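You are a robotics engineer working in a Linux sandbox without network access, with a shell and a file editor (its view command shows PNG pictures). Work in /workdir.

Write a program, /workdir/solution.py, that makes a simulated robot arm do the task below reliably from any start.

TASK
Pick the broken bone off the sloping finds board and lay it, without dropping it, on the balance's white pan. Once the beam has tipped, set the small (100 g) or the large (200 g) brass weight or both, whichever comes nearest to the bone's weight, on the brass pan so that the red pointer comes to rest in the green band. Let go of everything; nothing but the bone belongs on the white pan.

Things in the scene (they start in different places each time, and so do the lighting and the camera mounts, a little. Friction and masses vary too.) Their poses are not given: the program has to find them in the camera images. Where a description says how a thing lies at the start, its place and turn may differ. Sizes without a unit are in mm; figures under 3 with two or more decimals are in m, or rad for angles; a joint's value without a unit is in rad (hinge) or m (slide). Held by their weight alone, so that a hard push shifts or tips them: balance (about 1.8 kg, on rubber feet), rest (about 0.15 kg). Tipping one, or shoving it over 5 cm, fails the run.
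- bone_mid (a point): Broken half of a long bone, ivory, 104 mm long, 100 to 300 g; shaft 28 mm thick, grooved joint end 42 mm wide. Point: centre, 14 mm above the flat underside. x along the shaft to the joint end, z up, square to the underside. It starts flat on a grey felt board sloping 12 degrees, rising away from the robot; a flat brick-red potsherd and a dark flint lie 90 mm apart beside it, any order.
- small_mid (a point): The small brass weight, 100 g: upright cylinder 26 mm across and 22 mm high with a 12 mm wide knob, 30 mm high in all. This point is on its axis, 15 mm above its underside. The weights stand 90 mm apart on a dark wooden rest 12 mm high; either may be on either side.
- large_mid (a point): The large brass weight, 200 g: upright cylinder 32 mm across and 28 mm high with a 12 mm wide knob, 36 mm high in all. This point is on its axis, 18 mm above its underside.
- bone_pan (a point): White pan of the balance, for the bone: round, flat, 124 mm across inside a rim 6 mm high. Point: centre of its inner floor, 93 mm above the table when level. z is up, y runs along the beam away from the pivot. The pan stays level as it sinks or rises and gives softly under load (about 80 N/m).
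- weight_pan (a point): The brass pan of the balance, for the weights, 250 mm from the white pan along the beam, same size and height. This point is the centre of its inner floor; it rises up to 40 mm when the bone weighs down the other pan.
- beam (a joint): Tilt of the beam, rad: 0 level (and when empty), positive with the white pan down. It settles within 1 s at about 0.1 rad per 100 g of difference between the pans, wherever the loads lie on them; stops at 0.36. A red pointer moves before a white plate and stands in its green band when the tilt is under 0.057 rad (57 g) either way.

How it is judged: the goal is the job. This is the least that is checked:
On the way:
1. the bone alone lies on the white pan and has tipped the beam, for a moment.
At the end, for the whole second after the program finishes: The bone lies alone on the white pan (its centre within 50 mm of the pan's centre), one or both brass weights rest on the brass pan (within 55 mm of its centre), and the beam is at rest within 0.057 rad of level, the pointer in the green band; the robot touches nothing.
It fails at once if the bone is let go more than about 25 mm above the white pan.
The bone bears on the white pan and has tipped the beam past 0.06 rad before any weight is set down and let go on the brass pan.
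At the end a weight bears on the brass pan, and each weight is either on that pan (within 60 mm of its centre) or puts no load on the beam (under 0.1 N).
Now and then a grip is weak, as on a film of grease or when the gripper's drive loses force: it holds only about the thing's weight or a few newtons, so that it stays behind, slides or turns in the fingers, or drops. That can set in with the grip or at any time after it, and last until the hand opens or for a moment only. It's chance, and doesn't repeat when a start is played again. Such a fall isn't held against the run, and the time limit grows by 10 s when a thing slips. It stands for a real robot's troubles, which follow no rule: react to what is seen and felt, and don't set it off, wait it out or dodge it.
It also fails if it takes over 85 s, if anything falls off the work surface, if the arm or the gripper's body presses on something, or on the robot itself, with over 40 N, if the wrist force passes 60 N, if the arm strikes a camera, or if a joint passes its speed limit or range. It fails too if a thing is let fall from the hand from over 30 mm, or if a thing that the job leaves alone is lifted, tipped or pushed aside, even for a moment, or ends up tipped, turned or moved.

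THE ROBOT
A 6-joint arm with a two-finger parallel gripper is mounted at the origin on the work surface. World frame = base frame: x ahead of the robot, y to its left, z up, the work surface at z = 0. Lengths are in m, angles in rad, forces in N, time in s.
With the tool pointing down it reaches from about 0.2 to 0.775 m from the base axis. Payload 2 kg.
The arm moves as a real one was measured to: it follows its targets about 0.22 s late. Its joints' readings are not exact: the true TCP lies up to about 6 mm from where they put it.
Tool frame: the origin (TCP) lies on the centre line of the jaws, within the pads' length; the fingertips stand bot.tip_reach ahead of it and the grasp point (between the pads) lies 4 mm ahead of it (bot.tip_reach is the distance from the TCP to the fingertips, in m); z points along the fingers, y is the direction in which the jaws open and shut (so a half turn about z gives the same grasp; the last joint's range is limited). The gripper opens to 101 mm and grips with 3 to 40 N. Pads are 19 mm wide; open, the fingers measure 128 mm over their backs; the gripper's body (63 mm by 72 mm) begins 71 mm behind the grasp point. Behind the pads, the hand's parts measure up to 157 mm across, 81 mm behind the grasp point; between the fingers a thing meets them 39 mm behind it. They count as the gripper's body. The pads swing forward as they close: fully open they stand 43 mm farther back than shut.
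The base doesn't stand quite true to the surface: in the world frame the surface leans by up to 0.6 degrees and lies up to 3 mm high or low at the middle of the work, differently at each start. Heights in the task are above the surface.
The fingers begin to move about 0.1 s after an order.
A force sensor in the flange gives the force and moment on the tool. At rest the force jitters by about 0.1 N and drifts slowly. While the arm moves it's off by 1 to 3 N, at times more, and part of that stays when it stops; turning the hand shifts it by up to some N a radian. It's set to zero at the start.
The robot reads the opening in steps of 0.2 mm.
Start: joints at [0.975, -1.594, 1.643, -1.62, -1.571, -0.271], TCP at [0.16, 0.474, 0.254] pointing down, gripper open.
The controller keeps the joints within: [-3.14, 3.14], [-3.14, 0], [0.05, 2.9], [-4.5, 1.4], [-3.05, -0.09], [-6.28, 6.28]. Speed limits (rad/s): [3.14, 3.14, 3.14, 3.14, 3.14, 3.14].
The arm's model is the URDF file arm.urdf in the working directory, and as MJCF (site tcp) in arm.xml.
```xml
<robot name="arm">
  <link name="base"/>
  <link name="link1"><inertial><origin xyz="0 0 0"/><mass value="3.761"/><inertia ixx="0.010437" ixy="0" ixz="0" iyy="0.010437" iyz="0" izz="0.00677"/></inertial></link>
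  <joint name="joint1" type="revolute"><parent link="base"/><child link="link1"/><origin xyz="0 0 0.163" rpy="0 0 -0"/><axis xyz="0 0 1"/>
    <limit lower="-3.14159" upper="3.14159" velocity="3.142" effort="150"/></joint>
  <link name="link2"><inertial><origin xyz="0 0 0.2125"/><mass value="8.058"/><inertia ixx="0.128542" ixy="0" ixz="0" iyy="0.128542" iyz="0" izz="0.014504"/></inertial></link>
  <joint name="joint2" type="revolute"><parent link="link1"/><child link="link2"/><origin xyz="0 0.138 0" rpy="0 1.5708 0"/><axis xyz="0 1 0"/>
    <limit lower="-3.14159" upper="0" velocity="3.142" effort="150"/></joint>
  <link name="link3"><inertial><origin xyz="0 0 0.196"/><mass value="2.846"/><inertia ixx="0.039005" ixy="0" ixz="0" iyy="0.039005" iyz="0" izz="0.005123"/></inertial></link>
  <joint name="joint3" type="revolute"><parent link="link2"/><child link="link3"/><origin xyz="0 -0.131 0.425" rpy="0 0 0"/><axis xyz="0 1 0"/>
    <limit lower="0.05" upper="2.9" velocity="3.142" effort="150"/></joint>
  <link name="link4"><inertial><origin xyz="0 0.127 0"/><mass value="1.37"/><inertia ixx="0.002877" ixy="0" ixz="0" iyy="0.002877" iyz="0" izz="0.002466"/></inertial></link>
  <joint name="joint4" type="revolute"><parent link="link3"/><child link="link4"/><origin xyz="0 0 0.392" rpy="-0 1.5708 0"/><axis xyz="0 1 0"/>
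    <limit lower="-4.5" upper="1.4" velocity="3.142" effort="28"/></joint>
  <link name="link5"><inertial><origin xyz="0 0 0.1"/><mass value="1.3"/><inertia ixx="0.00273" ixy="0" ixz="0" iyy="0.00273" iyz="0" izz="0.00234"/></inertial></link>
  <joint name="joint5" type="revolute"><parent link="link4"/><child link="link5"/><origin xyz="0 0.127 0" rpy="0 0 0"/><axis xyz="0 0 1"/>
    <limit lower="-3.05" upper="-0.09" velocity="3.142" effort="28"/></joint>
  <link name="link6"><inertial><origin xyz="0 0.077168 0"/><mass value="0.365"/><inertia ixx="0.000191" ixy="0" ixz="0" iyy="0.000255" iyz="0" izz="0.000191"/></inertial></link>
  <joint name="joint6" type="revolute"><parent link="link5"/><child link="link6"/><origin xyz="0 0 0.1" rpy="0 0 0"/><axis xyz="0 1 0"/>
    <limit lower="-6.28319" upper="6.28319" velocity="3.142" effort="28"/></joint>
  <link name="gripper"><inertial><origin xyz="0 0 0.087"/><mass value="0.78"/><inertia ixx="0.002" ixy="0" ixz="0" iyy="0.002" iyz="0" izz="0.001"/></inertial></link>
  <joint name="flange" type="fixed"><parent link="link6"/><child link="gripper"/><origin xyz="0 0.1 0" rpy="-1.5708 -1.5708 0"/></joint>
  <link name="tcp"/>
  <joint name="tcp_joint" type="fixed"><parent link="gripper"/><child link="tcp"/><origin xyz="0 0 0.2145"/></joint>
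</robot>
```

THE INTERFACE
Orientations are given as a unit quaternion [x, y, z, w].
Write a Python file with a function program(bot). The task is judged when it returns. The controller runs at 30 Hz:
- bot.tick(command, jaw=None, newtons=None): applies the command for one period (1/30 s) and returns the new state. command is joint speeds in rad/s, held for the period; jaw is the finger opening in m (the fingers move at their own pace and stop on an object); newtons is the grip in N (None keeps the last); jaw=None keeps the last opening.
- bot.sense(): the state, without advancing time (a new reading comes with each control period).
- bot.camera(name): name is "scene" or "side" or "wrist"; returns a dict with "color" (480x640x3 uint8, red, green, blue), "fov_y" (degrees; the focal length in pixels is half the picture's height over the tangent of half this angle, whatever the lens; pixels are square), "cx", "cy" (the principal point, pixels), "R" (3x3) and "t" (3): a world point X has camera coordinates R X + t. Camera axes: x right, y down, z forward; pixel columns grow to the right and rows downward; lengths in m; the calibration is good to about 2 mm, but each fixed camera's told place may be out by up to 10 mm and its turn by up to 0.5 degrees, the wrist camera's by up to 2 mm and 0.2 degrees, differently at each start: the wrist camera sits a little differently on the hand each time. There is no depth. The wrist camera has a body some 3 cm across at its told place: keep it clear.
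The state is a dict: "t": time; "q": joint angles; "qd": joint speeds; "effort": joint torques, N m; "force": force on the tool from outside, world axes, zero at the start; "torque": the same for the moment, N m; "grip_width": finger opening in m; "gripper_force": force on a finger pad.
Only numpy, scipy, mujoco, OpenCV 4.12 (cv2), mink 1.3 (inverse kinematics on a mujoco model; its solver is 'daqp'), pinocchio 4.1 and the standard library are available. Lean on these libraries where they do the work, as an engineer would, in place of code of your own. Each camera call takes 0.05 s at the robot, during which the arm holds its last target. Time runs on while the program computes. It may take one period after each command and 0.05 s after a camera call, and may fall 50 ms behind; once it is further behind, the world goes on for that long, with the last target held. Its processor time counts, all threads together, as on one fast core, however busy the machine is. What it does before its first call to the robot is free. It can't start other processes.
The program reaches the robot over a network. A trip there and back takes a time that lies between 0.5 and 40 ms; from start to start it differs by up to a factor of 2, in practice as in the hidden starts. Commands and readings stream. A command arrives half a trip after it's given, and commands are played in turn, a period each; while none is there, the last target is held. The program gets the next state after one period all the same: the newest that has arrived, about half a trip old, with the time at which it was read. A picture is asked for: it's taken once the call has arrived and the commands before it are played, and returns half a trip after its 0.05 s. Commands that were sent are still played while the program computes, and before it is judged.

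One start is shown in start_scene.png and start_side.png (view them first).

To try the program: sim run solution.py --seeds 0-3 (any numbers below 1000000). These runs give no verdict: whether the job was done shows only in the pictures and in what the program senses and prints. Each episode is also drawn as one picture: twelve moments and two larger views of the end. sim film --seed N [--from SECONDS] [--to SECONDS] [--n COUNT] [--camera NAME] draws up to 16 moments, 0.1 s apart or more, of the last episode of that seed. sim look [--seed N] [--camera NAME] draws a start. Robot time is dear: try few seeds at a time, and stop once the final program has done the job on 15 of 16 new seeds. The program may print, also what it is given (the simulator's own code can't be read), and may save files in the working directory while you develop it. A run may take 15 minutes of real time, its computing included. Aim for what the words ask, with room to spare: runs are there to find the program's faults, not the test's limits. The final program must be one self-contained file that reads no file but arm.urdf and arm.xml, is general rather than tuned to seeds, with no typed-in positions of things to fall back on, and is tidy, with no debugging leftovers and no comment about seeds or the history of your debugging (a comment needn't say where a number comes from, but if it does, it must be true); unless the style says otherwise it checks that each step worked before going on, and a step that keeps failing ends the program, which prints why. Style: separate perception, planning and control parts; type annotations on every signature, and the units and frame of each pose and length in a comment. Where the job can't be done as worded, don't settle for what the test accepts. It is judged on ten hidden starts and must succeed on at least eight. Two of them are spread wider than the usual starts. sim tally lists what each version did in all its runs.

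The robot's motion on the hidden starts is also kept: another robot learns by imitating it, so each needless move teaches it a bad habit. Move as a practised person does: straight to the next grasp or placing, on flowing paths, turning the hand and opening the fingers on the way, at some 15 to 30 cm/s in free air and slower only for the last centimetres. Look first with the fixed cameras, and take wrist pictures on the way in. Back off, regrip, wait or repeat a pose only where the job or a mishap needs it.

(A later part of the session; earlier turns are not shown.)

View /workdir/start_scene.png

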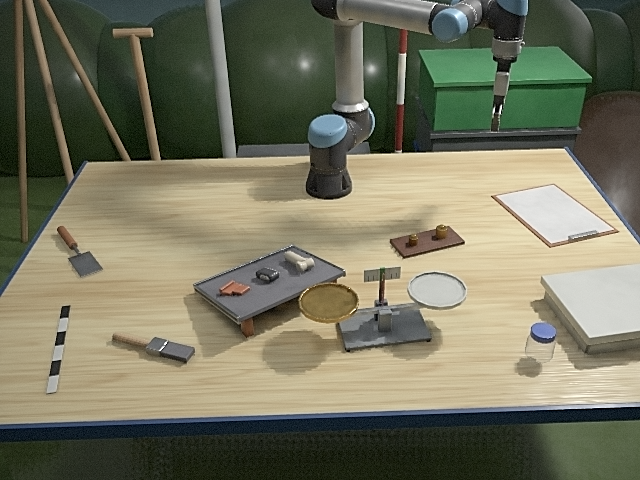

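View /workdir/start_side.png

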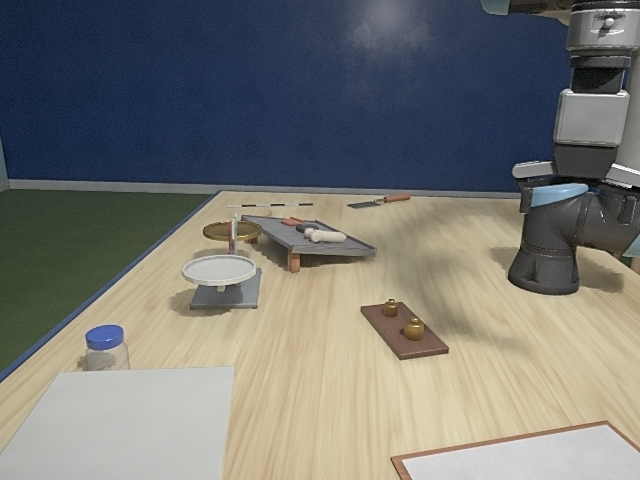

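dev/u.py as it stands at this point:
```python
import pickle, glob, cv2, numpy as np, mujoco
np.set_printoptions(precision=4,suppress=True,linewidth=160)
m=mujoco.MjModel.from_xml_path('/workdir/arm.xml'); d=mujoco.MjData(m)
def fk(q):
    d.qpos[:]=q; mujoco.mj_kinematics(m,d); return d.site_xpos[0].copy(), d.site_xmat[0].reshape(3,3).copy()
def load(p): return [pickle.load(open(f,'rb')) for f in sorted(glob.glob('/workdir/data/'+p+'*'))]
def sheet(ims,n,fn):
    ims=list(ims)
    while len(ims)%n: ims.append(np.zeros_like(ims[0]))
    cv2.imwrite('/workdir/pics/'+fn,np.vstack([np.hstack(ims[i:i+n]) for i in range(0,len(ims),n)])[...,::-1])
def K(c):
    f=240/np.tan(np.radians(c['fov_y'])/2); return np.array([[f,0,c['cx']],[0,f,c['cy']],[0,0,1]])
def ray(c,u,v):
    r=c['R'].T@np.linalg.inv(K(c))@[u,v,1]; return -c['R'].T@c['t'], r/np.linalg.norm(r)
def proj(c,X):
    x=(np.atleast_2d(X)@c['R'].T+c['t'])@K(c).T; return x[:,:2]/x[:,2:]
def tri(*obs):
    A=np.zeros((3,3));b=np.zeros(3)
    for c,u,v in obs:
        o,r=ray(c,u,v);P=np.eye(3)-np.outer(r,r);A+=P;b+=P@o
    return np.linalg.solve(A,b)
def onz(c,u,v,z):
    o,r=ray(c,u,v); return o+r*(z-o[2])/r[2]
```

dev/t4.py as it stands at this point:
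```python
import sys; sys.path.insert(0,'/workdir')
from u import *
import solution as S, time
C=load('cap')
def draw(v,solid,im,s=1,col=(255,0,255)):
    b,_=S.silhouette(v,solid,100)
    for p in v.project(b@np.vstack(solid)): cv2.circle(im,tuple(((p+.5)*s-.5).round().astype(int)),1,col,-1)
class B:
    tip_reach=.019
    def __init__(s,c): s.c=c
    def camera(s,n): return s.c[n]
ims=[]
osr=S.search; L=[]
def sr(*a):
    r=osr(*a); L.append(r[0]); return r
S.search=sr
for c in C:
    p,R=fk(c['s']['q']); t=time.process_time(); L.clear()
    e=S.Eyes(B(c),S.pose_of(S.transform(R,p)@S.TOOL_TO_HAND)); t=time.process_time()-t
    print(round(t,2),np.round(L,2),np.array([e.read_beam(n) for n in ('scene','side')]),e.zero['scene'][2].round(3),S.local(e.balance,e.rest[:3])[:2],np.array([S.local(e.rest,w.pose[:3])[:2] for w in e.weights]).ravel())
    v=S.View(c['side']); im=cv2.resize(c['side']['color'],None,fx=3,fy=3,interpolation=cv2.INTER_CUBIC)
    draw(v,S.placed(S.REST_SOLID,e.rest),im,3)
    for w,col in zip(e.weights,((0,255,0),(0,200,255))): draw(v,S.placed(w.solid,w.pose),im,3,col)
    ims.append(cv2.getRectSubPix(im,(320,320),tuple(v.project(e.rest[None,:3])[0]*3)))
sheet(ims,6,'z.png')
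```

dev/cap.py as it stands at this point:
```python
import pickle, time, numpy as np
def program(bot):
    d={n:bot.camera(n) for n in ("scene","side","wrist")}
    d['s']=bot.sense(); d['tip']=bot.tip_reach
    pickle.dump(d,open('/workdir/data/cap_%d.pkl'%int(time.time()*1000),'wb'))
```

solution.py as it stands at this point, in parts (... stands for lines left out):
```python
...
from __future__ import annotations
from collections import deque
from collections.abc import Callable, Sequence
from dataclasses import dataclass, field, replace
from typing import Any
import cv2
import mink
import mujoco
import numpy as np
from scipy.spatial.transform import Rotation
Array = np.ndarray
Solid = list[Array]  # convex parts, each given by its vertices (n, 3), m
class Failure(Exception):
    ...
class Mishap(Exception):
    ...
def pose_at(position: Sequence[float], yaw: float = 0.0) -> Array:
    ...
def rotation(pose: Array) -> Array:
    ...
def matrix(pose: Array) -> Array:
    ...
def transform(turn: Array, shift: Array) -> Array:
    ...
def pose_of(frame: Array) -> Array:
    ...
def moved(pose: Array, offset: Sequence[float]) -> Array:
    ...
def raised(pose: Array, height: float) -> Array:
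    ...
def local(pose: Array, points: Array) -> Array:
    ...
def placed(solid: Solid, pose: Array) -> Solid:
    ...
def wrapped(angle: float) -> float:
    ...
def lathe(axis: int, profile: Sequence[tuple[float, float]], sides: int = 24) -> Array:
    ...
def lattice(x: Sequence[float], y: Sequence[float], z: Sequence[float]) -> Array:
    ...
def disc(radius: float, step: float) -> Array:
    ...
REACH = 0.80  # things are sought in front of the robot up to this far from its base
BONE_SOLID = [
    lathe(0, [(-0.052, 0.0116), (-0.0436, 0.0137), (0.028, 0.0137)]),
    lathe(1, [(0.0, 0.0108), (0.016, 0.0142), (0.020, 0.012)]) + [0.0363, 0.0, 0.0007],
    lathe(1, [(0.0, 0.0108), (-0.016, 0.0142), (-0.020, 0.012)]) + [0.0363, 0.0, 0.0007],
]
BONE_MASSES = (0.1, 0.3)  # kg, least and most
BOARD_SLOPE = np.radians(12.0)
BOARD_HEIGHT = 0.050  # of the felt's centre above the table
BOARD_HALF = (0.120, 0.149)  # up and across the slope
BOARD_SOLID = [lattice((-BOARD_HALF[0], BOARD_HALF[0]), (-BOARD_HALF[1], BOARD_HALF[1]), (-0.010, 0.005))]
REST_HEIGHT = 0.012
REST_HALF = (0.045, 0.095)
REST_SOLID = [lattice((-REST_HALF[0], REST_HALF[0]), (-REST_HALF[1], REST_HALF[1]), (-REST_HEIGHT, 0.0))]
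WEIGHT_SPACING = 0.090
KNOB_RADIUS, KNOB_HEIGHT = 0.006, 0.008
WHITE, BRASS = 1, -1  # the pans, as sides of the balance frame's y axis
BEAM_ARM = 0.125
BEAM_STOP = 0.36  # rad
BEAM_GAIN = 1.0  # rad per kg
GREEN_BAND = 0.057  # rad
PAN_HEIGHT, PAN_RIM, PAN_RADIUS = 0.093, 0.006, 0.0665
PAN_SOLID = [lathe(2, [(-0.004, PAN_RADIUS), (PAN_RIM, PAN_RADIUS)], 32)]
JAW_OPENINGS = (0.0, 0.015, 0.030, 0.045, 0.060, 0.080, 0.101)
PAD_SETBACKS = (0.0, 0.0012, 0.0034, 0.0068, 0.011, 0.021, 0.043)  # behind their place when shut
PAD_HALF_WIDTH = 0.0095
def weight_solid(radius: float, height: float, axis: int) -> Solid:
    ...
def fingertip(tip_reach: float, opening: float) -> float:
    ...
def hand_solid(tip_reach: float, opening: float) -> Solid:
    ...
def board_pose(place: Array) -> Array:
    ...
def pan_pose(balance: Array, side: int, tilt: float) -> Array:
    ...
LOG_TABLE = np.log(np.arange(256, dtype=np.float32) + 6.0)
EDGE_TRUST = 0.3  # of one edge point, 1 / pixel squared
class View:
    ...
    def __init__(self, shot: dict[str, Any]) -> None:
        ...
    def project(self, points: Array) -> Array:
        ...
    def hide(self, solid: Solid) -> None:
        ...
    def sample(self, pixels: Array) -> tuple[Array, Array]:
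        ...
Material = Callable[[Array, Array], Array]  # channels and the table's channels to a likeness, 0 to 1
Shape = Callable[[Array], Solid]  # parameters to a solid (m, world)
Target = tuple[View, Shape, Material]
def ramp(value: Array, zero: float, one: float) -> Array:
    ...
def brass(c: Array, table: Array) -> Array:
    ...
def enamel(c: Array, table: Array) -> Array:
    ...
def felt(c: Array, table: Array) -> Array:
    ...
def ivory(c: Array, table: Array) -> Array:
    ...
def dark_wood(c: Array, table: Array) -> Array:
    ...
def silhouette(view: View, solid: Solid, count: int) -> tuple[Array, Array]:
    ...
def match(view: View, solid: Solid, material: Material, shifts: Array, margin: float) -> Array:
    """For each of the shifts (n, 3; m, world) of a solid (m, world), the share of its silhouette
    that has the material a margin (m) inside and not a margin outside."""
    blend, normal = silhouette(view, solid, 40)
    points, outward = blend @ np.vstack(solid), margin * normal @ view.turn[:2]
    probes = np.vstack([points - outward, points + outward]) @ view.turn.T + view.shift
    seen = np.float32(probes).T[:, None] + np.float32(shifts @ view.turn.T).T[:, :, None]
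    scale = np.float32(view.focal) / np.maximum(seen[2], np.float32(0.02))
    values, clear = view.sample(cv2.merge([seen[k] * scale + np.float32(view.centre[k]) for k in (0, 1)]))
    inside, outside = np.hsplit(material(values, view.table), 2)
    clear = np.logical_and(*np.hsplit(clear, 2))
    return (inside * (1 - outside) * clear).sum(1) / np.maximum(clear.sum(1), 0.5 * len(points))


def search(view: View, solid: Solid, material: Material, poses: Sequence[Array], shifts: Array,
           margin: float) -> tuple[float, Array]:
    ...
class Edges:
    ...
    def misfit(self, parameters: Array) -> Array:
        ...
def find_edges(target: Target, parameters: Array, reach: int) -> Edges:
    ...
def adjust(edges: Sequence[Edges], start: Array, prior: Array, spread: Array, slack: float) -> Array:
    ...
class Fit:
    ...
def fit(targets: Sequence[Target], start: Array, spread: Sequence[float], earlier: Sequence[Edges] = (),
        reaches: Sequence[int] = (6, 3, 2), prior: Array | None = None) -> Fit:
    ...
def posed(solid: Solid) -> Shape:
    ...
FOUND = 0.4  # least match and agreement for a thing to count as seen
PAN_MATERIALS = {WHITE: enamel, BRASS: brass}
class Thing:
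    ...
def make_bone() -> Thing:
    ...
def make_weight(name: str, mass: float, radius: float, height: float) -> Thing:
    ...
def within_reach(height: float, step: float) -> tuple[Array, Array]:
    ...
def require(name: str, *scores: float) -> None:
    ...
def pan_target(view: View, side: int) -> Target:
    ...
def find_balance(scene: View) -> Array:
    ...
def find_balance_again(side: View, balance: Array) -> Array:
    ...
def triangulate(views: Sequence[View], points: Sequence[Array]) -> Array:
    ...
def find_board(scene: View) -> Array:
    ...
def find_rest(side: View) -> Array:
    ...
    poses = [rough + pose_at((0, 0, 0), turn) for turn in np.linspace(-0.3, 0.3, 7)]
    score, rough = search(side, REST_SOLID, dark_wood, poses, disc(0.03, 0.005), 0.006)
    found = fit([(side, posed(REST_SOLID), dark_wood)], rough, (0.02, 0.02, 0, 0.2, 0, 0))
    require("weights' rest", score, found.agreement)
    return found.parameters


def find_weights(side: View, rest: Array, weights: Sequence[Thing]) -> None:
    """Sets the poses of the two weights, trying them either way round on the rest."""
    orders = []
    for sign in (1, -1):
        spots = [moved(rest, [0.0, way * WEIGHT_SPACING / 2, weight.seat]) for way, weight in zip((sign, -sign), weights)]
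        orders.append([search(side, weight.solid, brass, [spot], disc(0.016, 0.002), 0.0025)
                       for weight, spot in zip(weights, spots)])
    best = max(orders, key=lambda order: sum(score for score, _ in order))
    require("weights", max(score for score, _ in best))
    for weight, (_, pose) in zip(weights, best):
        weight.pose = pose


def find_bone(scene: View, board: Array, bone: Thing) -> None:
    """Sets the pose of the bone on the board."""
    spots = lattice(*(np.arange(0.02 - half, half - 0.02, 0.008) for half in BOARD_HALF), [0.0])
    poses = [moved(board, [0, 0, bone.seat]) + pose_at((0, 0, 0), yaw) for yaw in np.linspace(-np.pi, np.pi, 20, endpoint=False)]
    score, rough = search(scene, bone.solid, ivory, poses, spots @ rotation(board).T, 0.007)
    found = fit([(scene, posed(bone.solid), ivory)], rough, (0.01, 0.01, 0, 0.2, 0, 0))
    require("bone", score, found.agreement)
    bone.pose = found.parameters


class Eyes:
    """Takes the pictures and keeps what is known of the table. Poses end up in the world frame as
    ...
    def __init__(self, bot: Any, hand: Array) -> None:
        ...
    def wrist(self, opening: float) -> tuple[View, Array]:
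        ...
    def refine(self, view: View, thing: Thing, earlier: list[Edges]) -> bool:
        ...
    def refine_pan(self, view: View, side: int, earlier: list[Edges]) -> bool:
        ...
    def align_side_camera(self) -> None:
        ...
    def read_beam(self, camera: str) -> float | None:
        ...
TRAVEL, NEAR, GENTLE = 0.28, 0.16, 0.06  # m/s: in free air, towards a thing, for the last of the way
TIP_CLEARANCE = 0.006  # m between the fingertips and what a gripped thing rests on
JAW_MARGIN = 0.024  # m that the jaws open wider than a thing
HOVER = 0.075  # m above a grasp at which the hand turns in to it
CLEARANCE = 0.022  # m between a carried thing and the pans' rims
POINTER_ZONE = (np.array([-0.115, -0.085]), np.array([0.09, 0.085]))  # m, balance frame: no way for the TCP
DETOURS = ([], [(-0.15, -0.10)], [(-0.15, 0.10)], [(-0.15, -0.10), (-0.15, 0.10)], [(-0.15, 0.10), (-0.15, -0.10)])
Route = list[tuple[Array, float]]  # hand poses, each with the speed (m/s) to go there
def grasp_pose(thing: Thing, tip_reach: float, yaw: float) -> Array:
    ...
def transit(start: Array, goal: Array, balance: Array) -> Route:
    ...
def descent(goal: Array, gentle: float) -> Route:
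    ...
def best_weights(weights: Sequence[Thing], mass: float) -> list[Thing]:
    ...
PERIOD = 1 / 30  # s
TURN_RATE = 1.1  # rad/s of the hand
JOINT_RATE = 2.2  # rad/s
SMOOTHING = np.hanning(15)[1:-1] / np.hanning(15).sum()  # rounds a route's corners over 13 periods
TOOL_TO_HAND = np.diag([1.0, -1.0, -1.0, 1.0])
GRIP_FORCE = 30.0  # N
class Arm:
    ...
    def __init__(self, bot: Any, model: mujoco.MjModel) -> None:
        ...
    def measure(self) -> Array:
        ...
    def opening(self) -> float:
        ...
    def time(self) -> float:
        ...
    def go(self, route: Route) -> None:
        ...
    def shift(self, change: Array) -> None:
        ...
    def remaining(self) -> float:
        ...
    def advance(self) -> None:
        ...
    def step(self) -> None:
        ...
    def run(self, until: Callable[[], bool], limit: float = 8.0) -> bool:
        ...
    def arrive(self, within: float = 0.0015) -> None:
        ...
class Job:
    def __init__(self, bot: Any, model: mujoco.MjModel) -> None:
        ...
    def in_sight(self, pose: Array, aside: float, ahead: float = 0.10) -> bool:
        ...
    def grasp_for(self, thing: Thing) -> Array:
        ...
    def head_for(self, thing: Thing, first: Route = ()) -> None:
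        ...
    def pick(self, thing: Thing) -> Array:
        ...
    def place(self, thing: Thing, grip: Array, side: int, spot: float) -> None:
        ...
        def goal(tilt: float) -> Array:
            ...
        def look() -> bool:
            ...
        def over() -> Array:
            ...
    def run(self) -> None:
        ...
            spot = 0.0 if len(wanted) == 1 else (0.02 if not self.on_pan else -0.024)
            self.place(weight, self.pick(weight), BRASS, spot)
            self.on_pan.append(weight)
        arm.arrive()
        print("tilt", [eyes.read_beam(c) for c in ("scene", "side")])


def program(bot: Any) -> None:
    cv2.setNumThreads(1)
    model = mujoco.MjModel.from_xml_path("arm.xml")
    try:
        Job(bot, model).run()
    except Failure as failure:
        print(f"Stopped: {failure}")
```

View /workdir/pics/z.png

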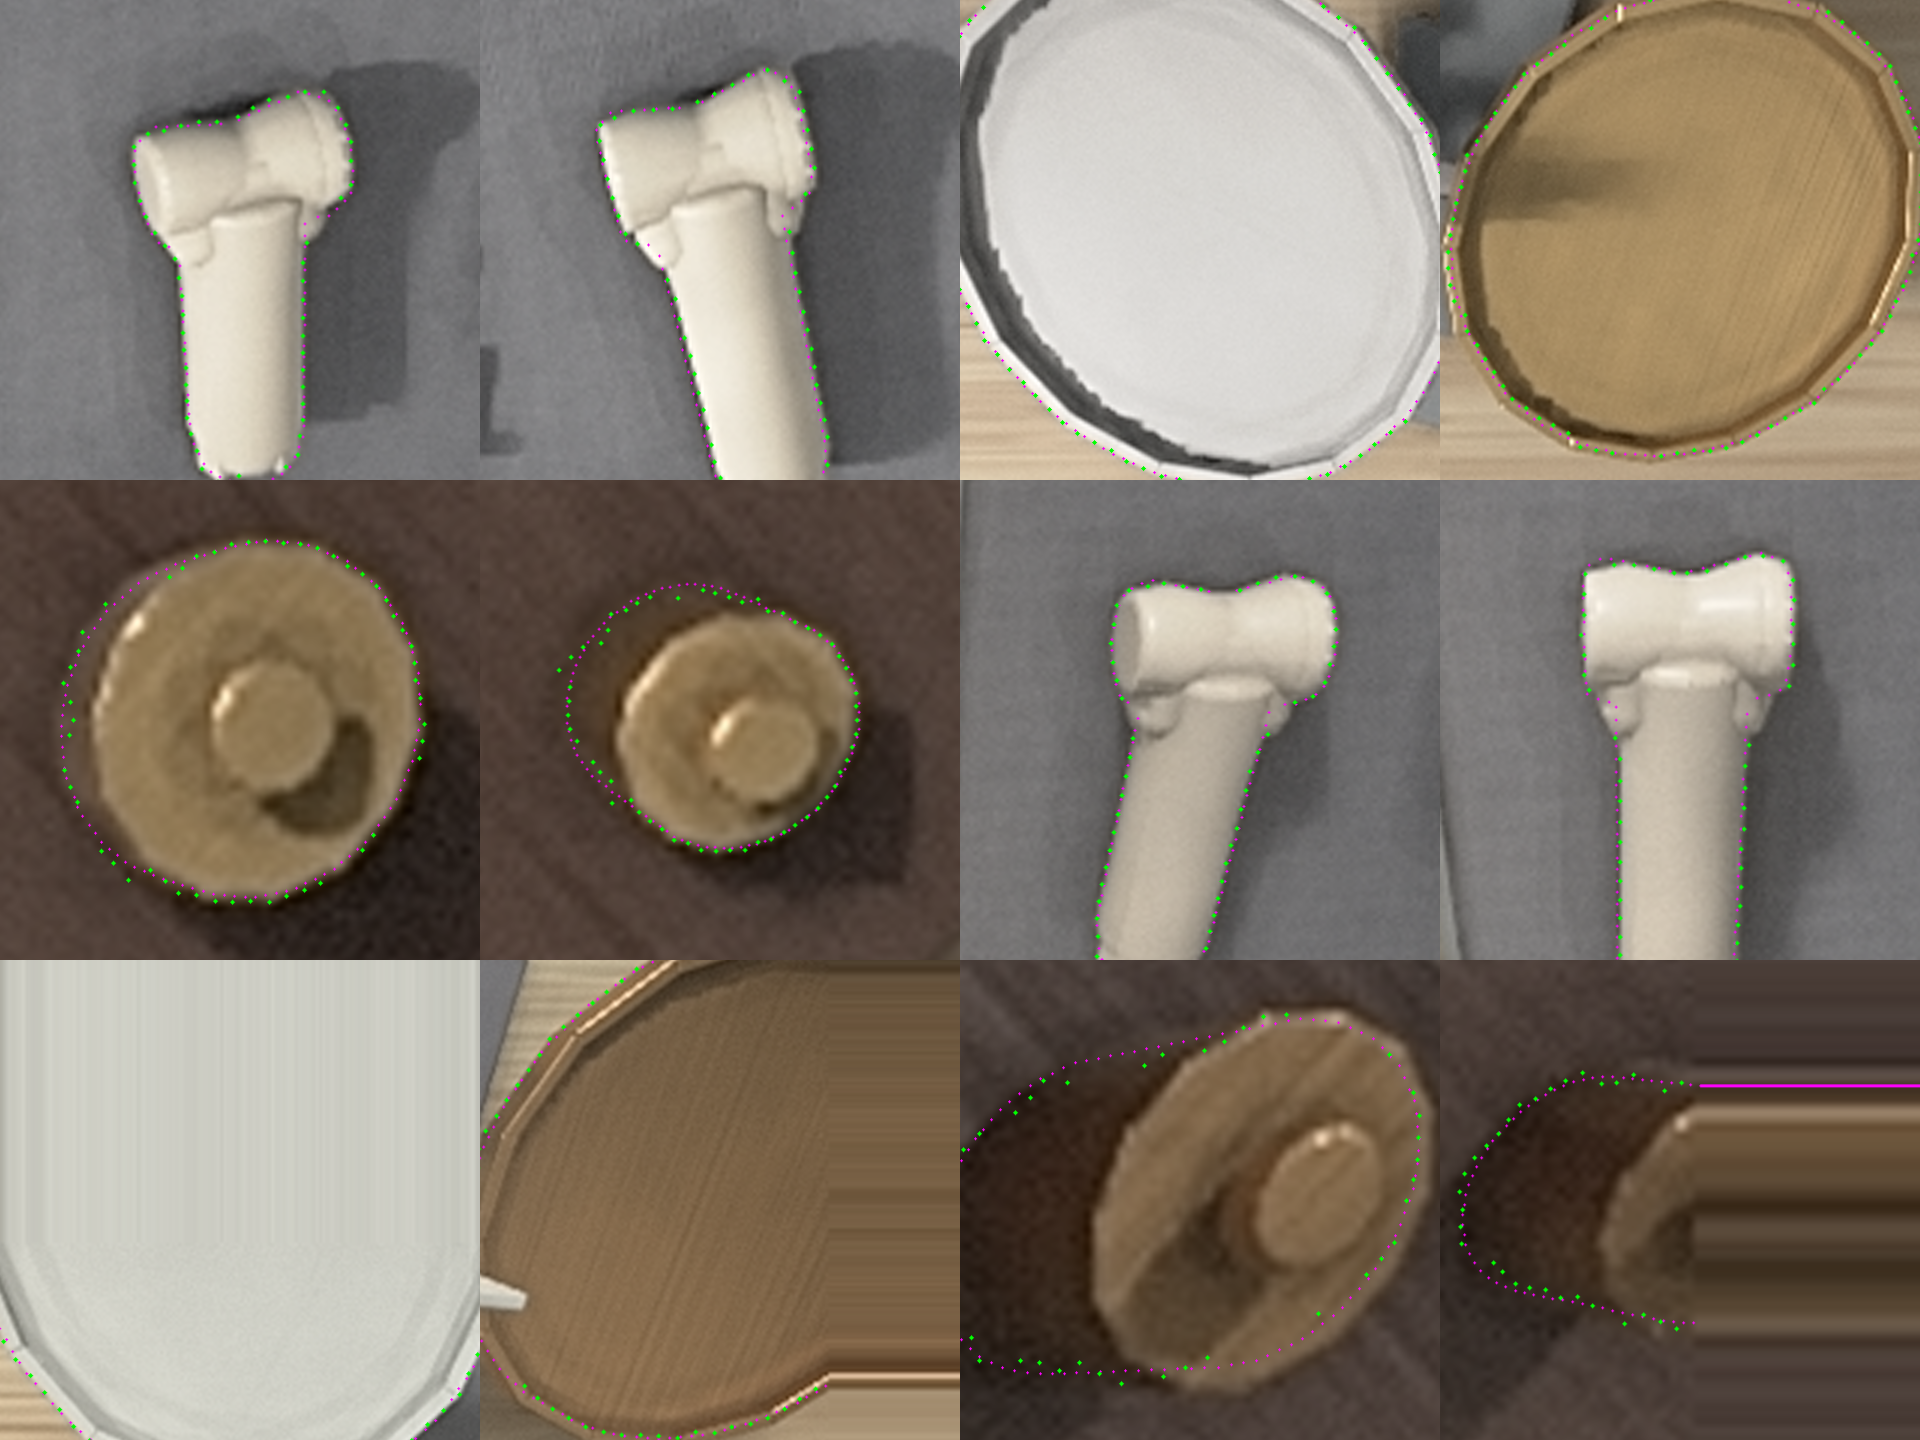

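```bash
cd /workdir; python - <<'E'
s=open('solution.py').read()
a=s.index('def find_weights'); b=s.index('def find_bone')
s=s[:a]+'''def find_weights(side: View, rest: Array, weights: Sequence[Thing]) -> None:
    """Sets the poses of the large and the small weight, which are told apart by their fitted size."""
    large = weights[0]

    def scaled(p: Array) -> Solid:
        return [p[2] * part + [p[0], p[1], rest[2] + p[2] * large.seat] for part in large.solid]

    seen = []
    for way in (1, -1):
        start = np.r_[moved(rest, [0.0, way * WEIGHT_SPACING / 2, 0.0])[:2], 0.9]
        scores = match(side, scaled(start), brass, shifts := disc(0.02, 0.002), 0.005)
        start[:2] += shifts[scores.argmax(), :2]
        found = fit([(side, scaled, brass)], start, (0.01, 0.01, 0.2), reaches=(3, 3, 2))
        require("weights", found.agreement)
        seen.append(found.parameters)
    for weight, (x, y, _) in zip(weights, sorted(seen, key=lambda p: -p[2])):
        weight.pose = pose_at((x, y, rest[2] + weight.seat))


'''+s[b:]
open('solution.py','w').write(s)
s=open('dev/t4.py').read()
s=s.replace("S.search=sr","""S.search=sr
of=S.fit; F=[]
def ft(*a,**k):
    r=of(*a,**k); F.append(r); return r
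S.fit=ft""").replace("L.clear()","L.clear(); F.clear()").replace("np.round(L,2),","np.round(L,2),np.round([f.agreement for f in F],2),np.round([f.parameters[2] for f in F[-2:]],2),'\\n    ',")
open('dev/t4.py','w').write(s)
E
rm pics/z.png; python dev/t4.py
```

View /workdir/pics/z.png

```text
Traceback (most recent call last):
  File "/workdir/dev/t4.py", line 23, in <module>
    e=S.Eyes(B(c),S.pose_of(S.transform(R,p)@S.TOOL_TO_HAND)); t=time.process_time()-t
  File "/workdir/solution.py", line 551, in __init__
    find_weights(side, self.rest, self.weights)
    ~~~~~~~~~~~~^^^^^^^^^^^^^^^^^^^^^^^^^^^^^^^
  File "/workdir/solution.py", line 516, in find_weights
    require("weights", found.agreement)
    ~~~~~~~^^^^^^^^^^^^^^^^^^^^^^^^^^^^
  File "/workdir/solution.py", line 439, in require
    raise Failure(f"cannot make out the {name}")
solution.Failure: cannot make out the weights
```

```text
The path /workdir/pics/z.png does not exist. Please provide a valid path.
```

```bash
cd /workdir; sed -i 's/^S.fit=ft/S.fit=ft; S.FOUND=-1/' dev/t4.py; python dev/t4.py
```

View /workdir/pics/z.png

```text
0.29 [0.95 0.96 0.8  0.9  0.8  0.7  0.94] [0.96 0.67 0.97 0.78 0.85 0.05 0.11] [0.85 0.88] 
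     [-0.0001  0.0008] 0.089 [-0.5264  0.4406] [ 0.0086 -0.0527  0.009   0.0609]
0.18 [0.97 0.9  0.9  0.97 0.84 0.87 0.71] [0.87 0.91 0.97 0.78 0.87 0.79 0.78] [0.99 0.81] 
     [-0.0004  0.0016] 0.095 [-0.2272  0.0634] [ 0.0032  0.0488 -0.0022 -0.0393]
0.17 [0.99 0.89 0.91 0.92 0.8  0.89 0.77] [0.81 0.79 0.83 0.92 0.82 0.91 0.9 ] [0.77 0.97] 
     [-0.0002 -0.0019] 0.086 [-0.1771  0.0328] [ 0.001  -0.0468 -0.0076  0.0475]
0.18 [0.91 0.95 0.94 0.9  0.87 0.81 0.83] [0.83 0.98 0.83 0.78 0.78 0.98 0.86] [0.81 0.98] 
     [-0.0015  0.0005] 0.089 [-0.2196  0.2962] [ 0.0062 -0.0396 -0.0069  0.0478]
0.18 [0.88 0.9  0.89 0.86 0.85 0.69 0.9 ] [0.95 0.79 0.99 0.75 0.88 0.1  0.12] [0.85 0.88] 
     [-0.001   0.0011] 0.093 [-0.4668  0.4764] [ 0.0074 -0.0594  0.0087  0.0475]
0.18 [0.98 0.91 0.95 0.88 0.77 0.86 0.81] [0.91 0.96 0.79 0.78 0.89 0.98 0.97] [0.92 0.79] 
     [0.0003 0.0017] 0.094 [-0.1126  0.3962] [-0.0024  0.0478 -0.001  -0.0423]
0.18 [0.96 0.92 0.84 0.93 0.77 0.88 0.73] [0.83 0.66 0.97 0.87 0.71 0.95 0.9 ] [0.77 0.98] 
     [-0.0003 -0.006 ] 0.09 [-0.2038  0.1321] [ 0.0003 -0.046  -0.0061  0.0452]
0.18 [0.93 0.82 0.92 0.89 0.9  0.86 0.66] [0.8  0.94 0.84 0.92 0.8  0.8  0.88] [0.96 0.79] 
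     [ 0.0044 -0.0007] 0.093 [-0.2469  0.0865] [ 0.0002  0.0465 -0.0002 -0.0428]
0.19 [0.97 0.91 0.97 0.9  0.91 0.92 0.78] [0.76 0.92 0.99 0.97 0.71 0.85 0.78] [0.98 0.8 ] 
     [ 0.0043 -0.0026] 0.087 [-0.1632  0.1654] [ 0.002   0.0461 -0.0051 -0.047 ]
0.19 [0.95 0.98 0.91 0.92 0.9  0.76 0.76] [0.8  0.97 0.98 0.54 0.79 0.94 0.85] [0.9  0.79] 
     [0.0041 0.0041] 0.092 [-0.2282  0.2838] [ 0.0059  0.0507  0.006  -0.037 ]
0.19 [0.9  0.89 0.91 0.92 0.74 0.88 0.8 ] [0.93 0.94 0.96 0.98 0.72 0.92 0.94] [0.94 0.8 ] 
     [ 0.0022 -0.0011] 0.089 [-0.2158  0.2413] [-0.0062  0.0468 -0.0039 -0.0445]
0.19 [0.95 0.97 0.92 0.89 0.8  0.66 0.78] [0.79 0.98 0.99 0.91 0.87 0.2  0.26] [0.85 0.86] 
     [0.0003 0.0002] 0.091 [-0.3994  0.538 ] [ 0.0094 -0.0541  0.0099  0.0594]
0.19 [0.92 0.96 0.7  0.86 0.86 0.82 0.79] [0.87 0.62 0.66 0.94 0.86 0.92 0.89] [0.97 0.83] 
     [-0.0002 -0.0016] 0.086 [-0.3009  0.2985] [-0.0021  0.0466  0.0056 -0.0454]
0.21 [0.89 0.96 0.8  0.98 0.84 0.86 0.81] [0.76 0.79 0.97 0.9  0.87 0.91 0.88] [1.01 0.84] 
     [ 0.0001 -0.0004] 0.093 [-0.1993  0.2366] [-0.0072  0.0461 -0.0089 -0.0435]
0.19 [0.83 0.96 0.86 0.94 0.86 0.76 0.92] [0.79 0.78 0.88 0.73 0.95 0.71 0.65] [0.99 0.84] 
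     [-0.0019  0.0005] 0.092 [-0.1429  0.282 ] [ 0.0056  0.0482 -0.0025 -0.0366]
0.2 [0.9  0.97 0.84 0.91 0.78 0.65 0.69] [0.91 0.87 0.97 0.87 0.84 0.03 0.23] [0.88 0.88] 
     [-0.0015 -0.0016] 0.09 [-0.4033  0.5131] [ 0.0073 -0.0604  0.0086  0.0365]
0.2 [0.86 0.97 0.74 0.86 0.8  0.61 0.73] [0.91 0.72 0.99 0.74 0.76 0.1  0.14] [0.85 0.86] 
     [-0.0011 -0.0026] 0.093 [-0.2821  0.4405] [ 0.008  -0.0581  0.0082  0.0595]
0.19 [0.99 0.92 0.86 0.95 0.86 0.91 0.75] [0.84 0.78 0.97 0.94 0.69 0.92 0.87] [0.81 1.  ] 
     [-0.0007 -0.0063] 0.088 [-0.2473  0.234 ] [ 0.0055 -0.0468 -0.0024  0.0446]
```

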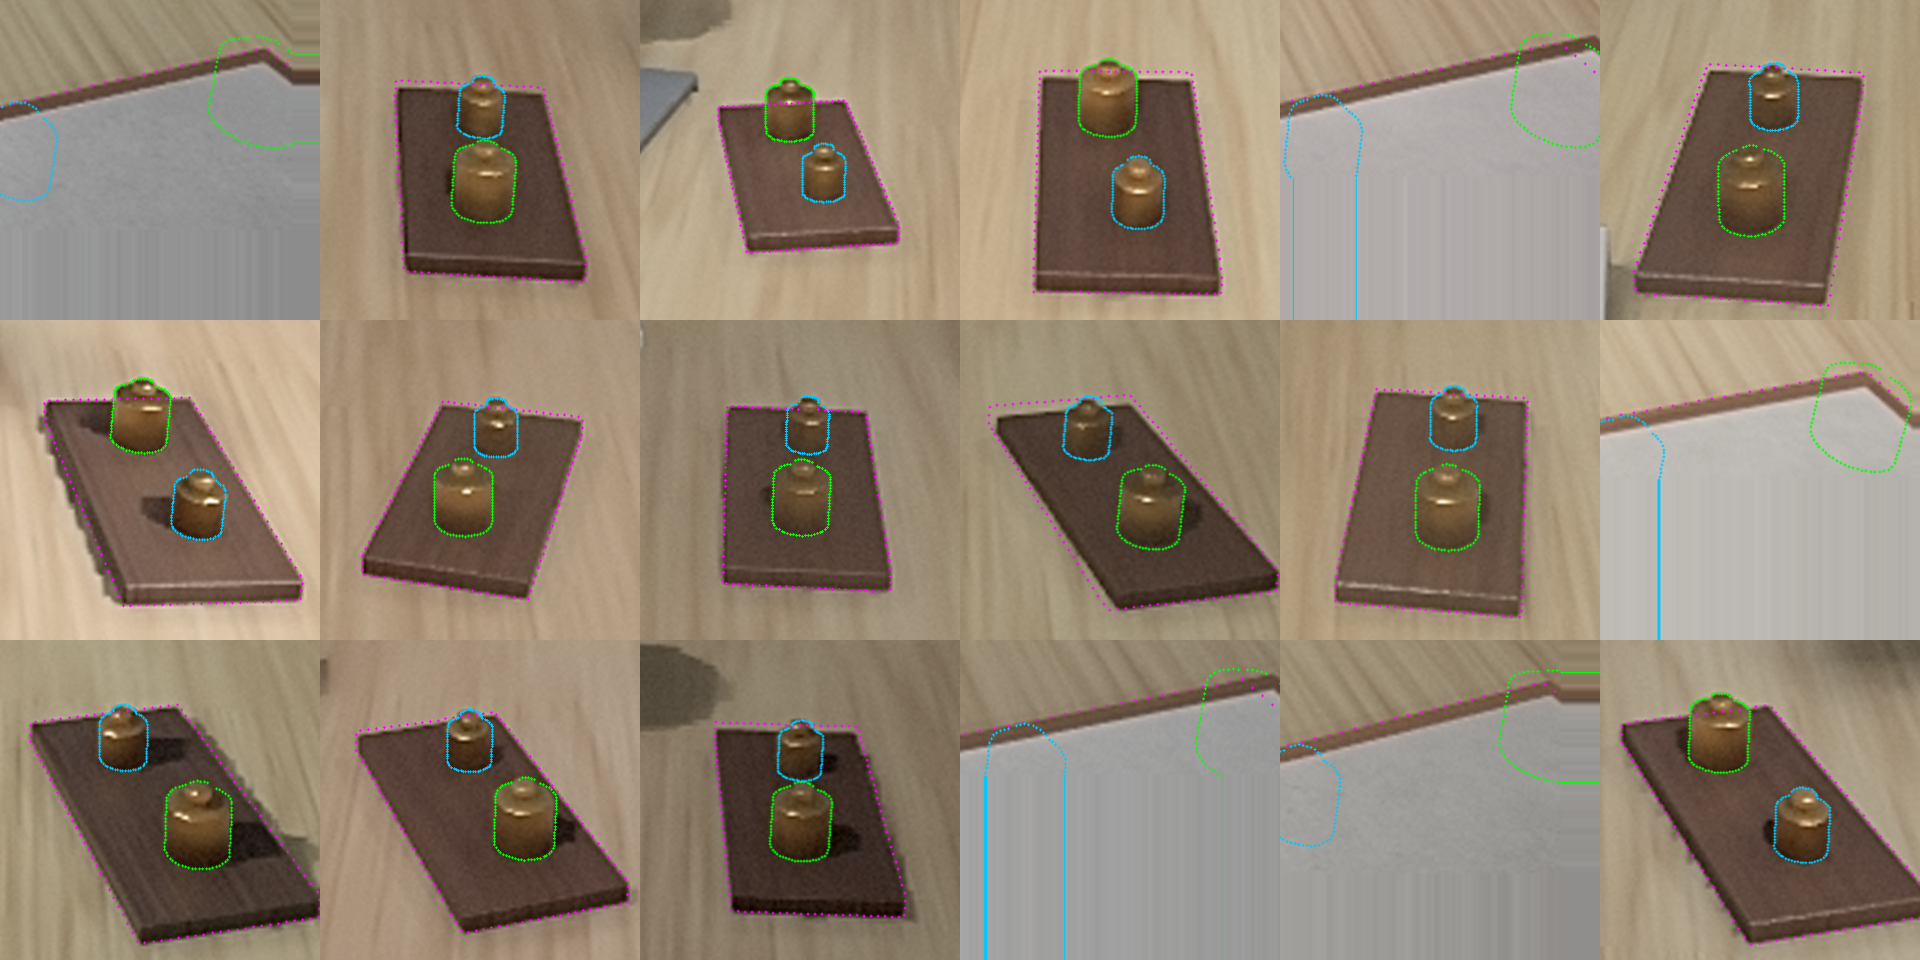

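```bash
cd /workdir; sed -i 's|/ np.maximum(clear.sum(1), 0.5 \* len(points))|/ (0.5 * clear.sum(1) + 0.5 * len(points))|' solution.py; python dev/t4.py | grep -v '^  ' | cut -c1-120
cat > dev/mk.py <<'E'
import sys
src=open('/workdir/solution.py').read().replace('def program(bot','def _program(bot')
extra=open(sys.argv[1]).read() if len(sys.argv)>1 else ''
open('/workdir/dev/logged.py','w').write(src+'''
import pickle, time, traceback
class _Bot:
    def __init__(s,b): s.b=b; s.tip_reach=b.tip_reach; s.pics=[]; s.log=[]; s.fits=[]
    def sense(s): return s.b.sense()
    def tick(s,c,j=None,n=None):
        j,n=_fault(s,j,n); r=s.b.tick(c,j,n); s.log.append((np.array(c),j,r)); return r
    def camera(s,n):
        c=s.b.camera(n); s.pics.append(dict(c,name=n,s=s.b.sense())); return c
def _fault(s,j,n): return j,n
'''+extra+'''
def program(bot):
    global fit
    b=_Bot(bot); f0=fit
    def fit(targets,*a,**k):
        r=f0(targets,*a,**k)
        b.fits.append((len(b.pics)-1,r.parameters,r.agreement,[(e.pixels,e.shape(r.parameters),e.tried,e.view.clear if len(b.pics)>3 else None) for e in r.edges])); return r
    try: _program(b)
    except Exception: traceback.print_exc(); print(traceback.format_exc())
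    name='run_%d'%int(time.time()*1000); print(name)
    pickle.dump(dict(pics=b.pics,log=b.log,fits=b.fits),open('/workdir/data/'+name+'.pkl','wb'))
''')
E
cat > dev/show.py <<'E'
import sys; sys.path.insert(0,'/workdir')
from u import *
import solution as S
o=load(sys.argv[1])[-1]; ims=[]
for i,c in enumerate(o['pics']):
    if i<3: continue
    im=c['color'].copy(); v=S.View(c)
    for k,p,a,es in o['fits']:
        if k!=i: continue
        print(i,c['name'],round(c['s']['t'],2),'hand',fk(c['s']['q'])[0],p,round(a,2),[e[2] for e in es])
        for px,solid,_,clear in es:
            cs,_=cv2.findContours(1-clear,cv2.RETR_LIST,cv2.CHAIN_APPROX_SIMPLE); cv2.drawContours(im,cs,-1,(255,255,0),1)
            b,_=S.silhouette(v,solid,150)
            for q in v.project(b@np.vstack(solid)): cv2.circle(im,tuple(q.round().astype(int)),0,(255,0,255),-1)
            for q in px: cv2.circle(im,tuple(q.round().astype(int)),1,(0,255,0),-1)
    cv2.putText(im,'%d t=%.1f'%(i,c['s']['t']),(5,470),0,.7,(255,0,0),2)
    if c['name']=='wrist' or len(sys.argv)>2: ims.append(im)
sheet(ims[:16],4,'z.png')
E
cat > dev/plot.py <<'E'
import sys
from u import *
ims=[]
for n in sys.argv[1:]:
    o=load(n)[-1]; L=o['log']; t=np.array([l[2]['t'] for l in L]); P=np.array([fk(l[2]['q'])[0] for l in L])
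    im=np.full((420,1900,3),255,np.uint8); sx=1900/max(30,t[-1])
    def pl(y,col,tt=t): cv2.polylines(im,[np.c_[tt*sx,410-y].astype(np.int32)],False,col,1,cv2.LINE_AA)
    for k in range(0,401,100): cv2.line(im,(0,410-k),(1900,410-k),(220,220,220))
    for k in range(0,90): cv2.line(im,(int(k*sx),0),(int(k*sx),420),(235,235,235)); cv2.putText(im,str(k),(int(k*sx),12),0,.4,(0,0,0))
    pl(np.linalg.norm(np.diff(P,axis=0),axis=1)/np.maximum(np.diff(t),1e-3)*1000,(0,0,255),t[1:]); pl(P[:,2]*1000,(0,150,0))
    pl(np.array([l[2]['force'][2] for l in L])*10+350,(255,0,0)); pl(np.array([l[2]['grip_width'] for l in L])*2000,(0,0,0)); pl(np.array([l[2]['gripper_force'] for l in L])*3,(255,150,0))
    for c in o['pics']: cv2.circle(im,(int(c['s']['t']*sx),415),3,(255,0,255),-1)
    ims.append(im)
sheet(ims,1,'p.png')
E
python dev/mk.py; sim run dev/logged.py --seeds 0-2
```

```text
0.24 [0.95 0.96 0.8  0.9  0.7  0.85 0.94] [0.96 0.67 0.97 0.74 0.85 0.91 0.82] [0.91 0.75] 
0.22 [0.97 0.9  0.9  0.97 0.84 0.87 0.71] [0.87 0.91 0.97 0.78 0.87 0.79 0.78] [0.99 0.81] 
0.21 [0.99 0.89 0.91 0.92 0.8  0.89 0.77] [0.81 0.79 0.83 0.92 0.82 0.91 0.9 ] [0.77 0.97] 
0.2 [0.91 0.95 0.94 0.9  0.87 0.81 0.83] [0.83 0.98 0.83 0.78 0.78 0.98 0.86] [0.81 0.98] 
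0.21 [0.88 0.9  0.89 0.86 0.83 0.83 0.9 ] [0.95 0.79 0.99 0.8  0.88 0.88 0.88] [0.96 0.79] 
0.21 [0.98 0.91 0.95 0.88 0.77 0.86 0.81] [0.91 0.96 0.79 0.78 0.89 0.98 0.97] [0.92 0.79] 
0.2 [0.96 0.92 0.84 0.93 0.77 0.88 0.73] [0.83 0.66 0.97 0.87 0.71 0.95 0.9 ] [0.77 0.98] 
0.22 [0.93 0.82 0.92 0.89 0.9  0.86 0.66] [0.8  0.94 0.84 0.92 0.8  0.8  0.88] [0.96 0.79] 
0.23 [0.97 0.91 0.97 0.9  0.91 0.92 0.78] [0.76 0.92 0.99 0.97 0.71 0.85 0.78] [0.98 0.8 ] 
0.23 [0.95 0.98 0.91 0.92 0.9  0.76 0.76] [0.8  0.97 0.98 0.54 0.79 0.94 0.85] [0.9  0.79] 
0.21 [0.9  0.89 0.91 0.92 0.74 0.88 0.8 ] [0.93 0.94 0.96 0.98 0.72 0.92 0.94] [0.94 0.8 ] 
0.2 [0.95 0.97 0.92 0.89 0.76 0.8  0.78] [0.79 0.98 0.99 0.82 0.87 1.   0.95] [0.8  0.99] 
0.22 [0.92 0.96 0.7  0.86 0.86 0.82 0.79] [0.87 0.62 0.66 0.94 0.86 0.92 0.89] [0.97 0.83] 
0.21 [0.89 0.96 0.8  0.98 0.84 0.86 0.81] [0.76 0.79 0.97 0.9  0.87 0.91 0.88] [1.01 0.84] 
0.22 [0.83 0.96 0.86 0.94 0.86 0.76 0.92] [0.79 0.78 0.88 0.73 0.95 0.71 0.65] [0.99 0.84] 
0.22 [0.9  0.97 0.84 0.91 0.68 0.81 0.69] [0.91 0.87 0.97 0.89 0.84 0.78 0.72] [0.85 0.97] 
0.22 [0.86 0.97 0.74 0.86 0.79 0.87 0.73] [0.91 0.72 0.99 0.93 0.76 0.74 0.76] [1.   0.84] 
0.21 [0.99 0.92 0.86 0.95 0.86 0.91 0.75] [0.84 0.78 0.97 0.94 0.69 0.92 0.87] [0.81 1.  ] 
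seed 0: ran (19.08 s, 0.23 s of it while the program computed)
  peaks (forces smoothed over 0.04 s; joint_speed as a share of its limit): {'wrist_N': 9.75, 'joint_speed': 0.32}
  printed:
    felt 0.16671098860695988
    tilt [0.12836469044168958, 0.12420042193001385] 0.16671098860695988
    tilt [0.029588078945156044, 0.026674387382690255] 0.028364690441689572
    tilt [0.029365548915688062, 0.0270279923479029]
    run_1799215274799
seed 1: ran (18.83 s, 0.21 s of it while the program computed)
  peaks (forces smoothed over 0.04 s; joint_speed as a share of its limit): {'wrist_N': 8.28, 'joint_speed': 0.29}
  printed:
    felt 0.16042648333648374
    tilt [0.21835099097980581, 0.18961899348855962] 0.16042648333648374
    tilt [0.027755416605619868, 0.011251066249683753] 0.018350990979805804
    tilt [0.027333542318257374, 0.012194067316401852]
    run_1799215275179
seed 2: ran (19.49 s, 0.19 s of it while the program computed)
  peaks (forces smoothed over 0.04 s; joint_speed as a share of its limit): {'wrist_N': 7.95, 'joint_speed': 0.29}
  printed:
    felt 0.2590777163324674
    tilt [0.2336568018029124, 0.2322465166789404] 0.2590777163324674
    tilt [0.03368002955060006, 0.03712205042678262] 0.03365680180291239
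    tilt [0.03372198765119654, 0.03725201747986419]
    run_1799215277123
seed 0 drawn, picture: /workdir/pics/film_23_0.png
seed 1 drawn, picture: /workdir/pics/film_23_1.png
seed 2 drawn, picture: /workdir/pics/film_23_2.png
3 run
```

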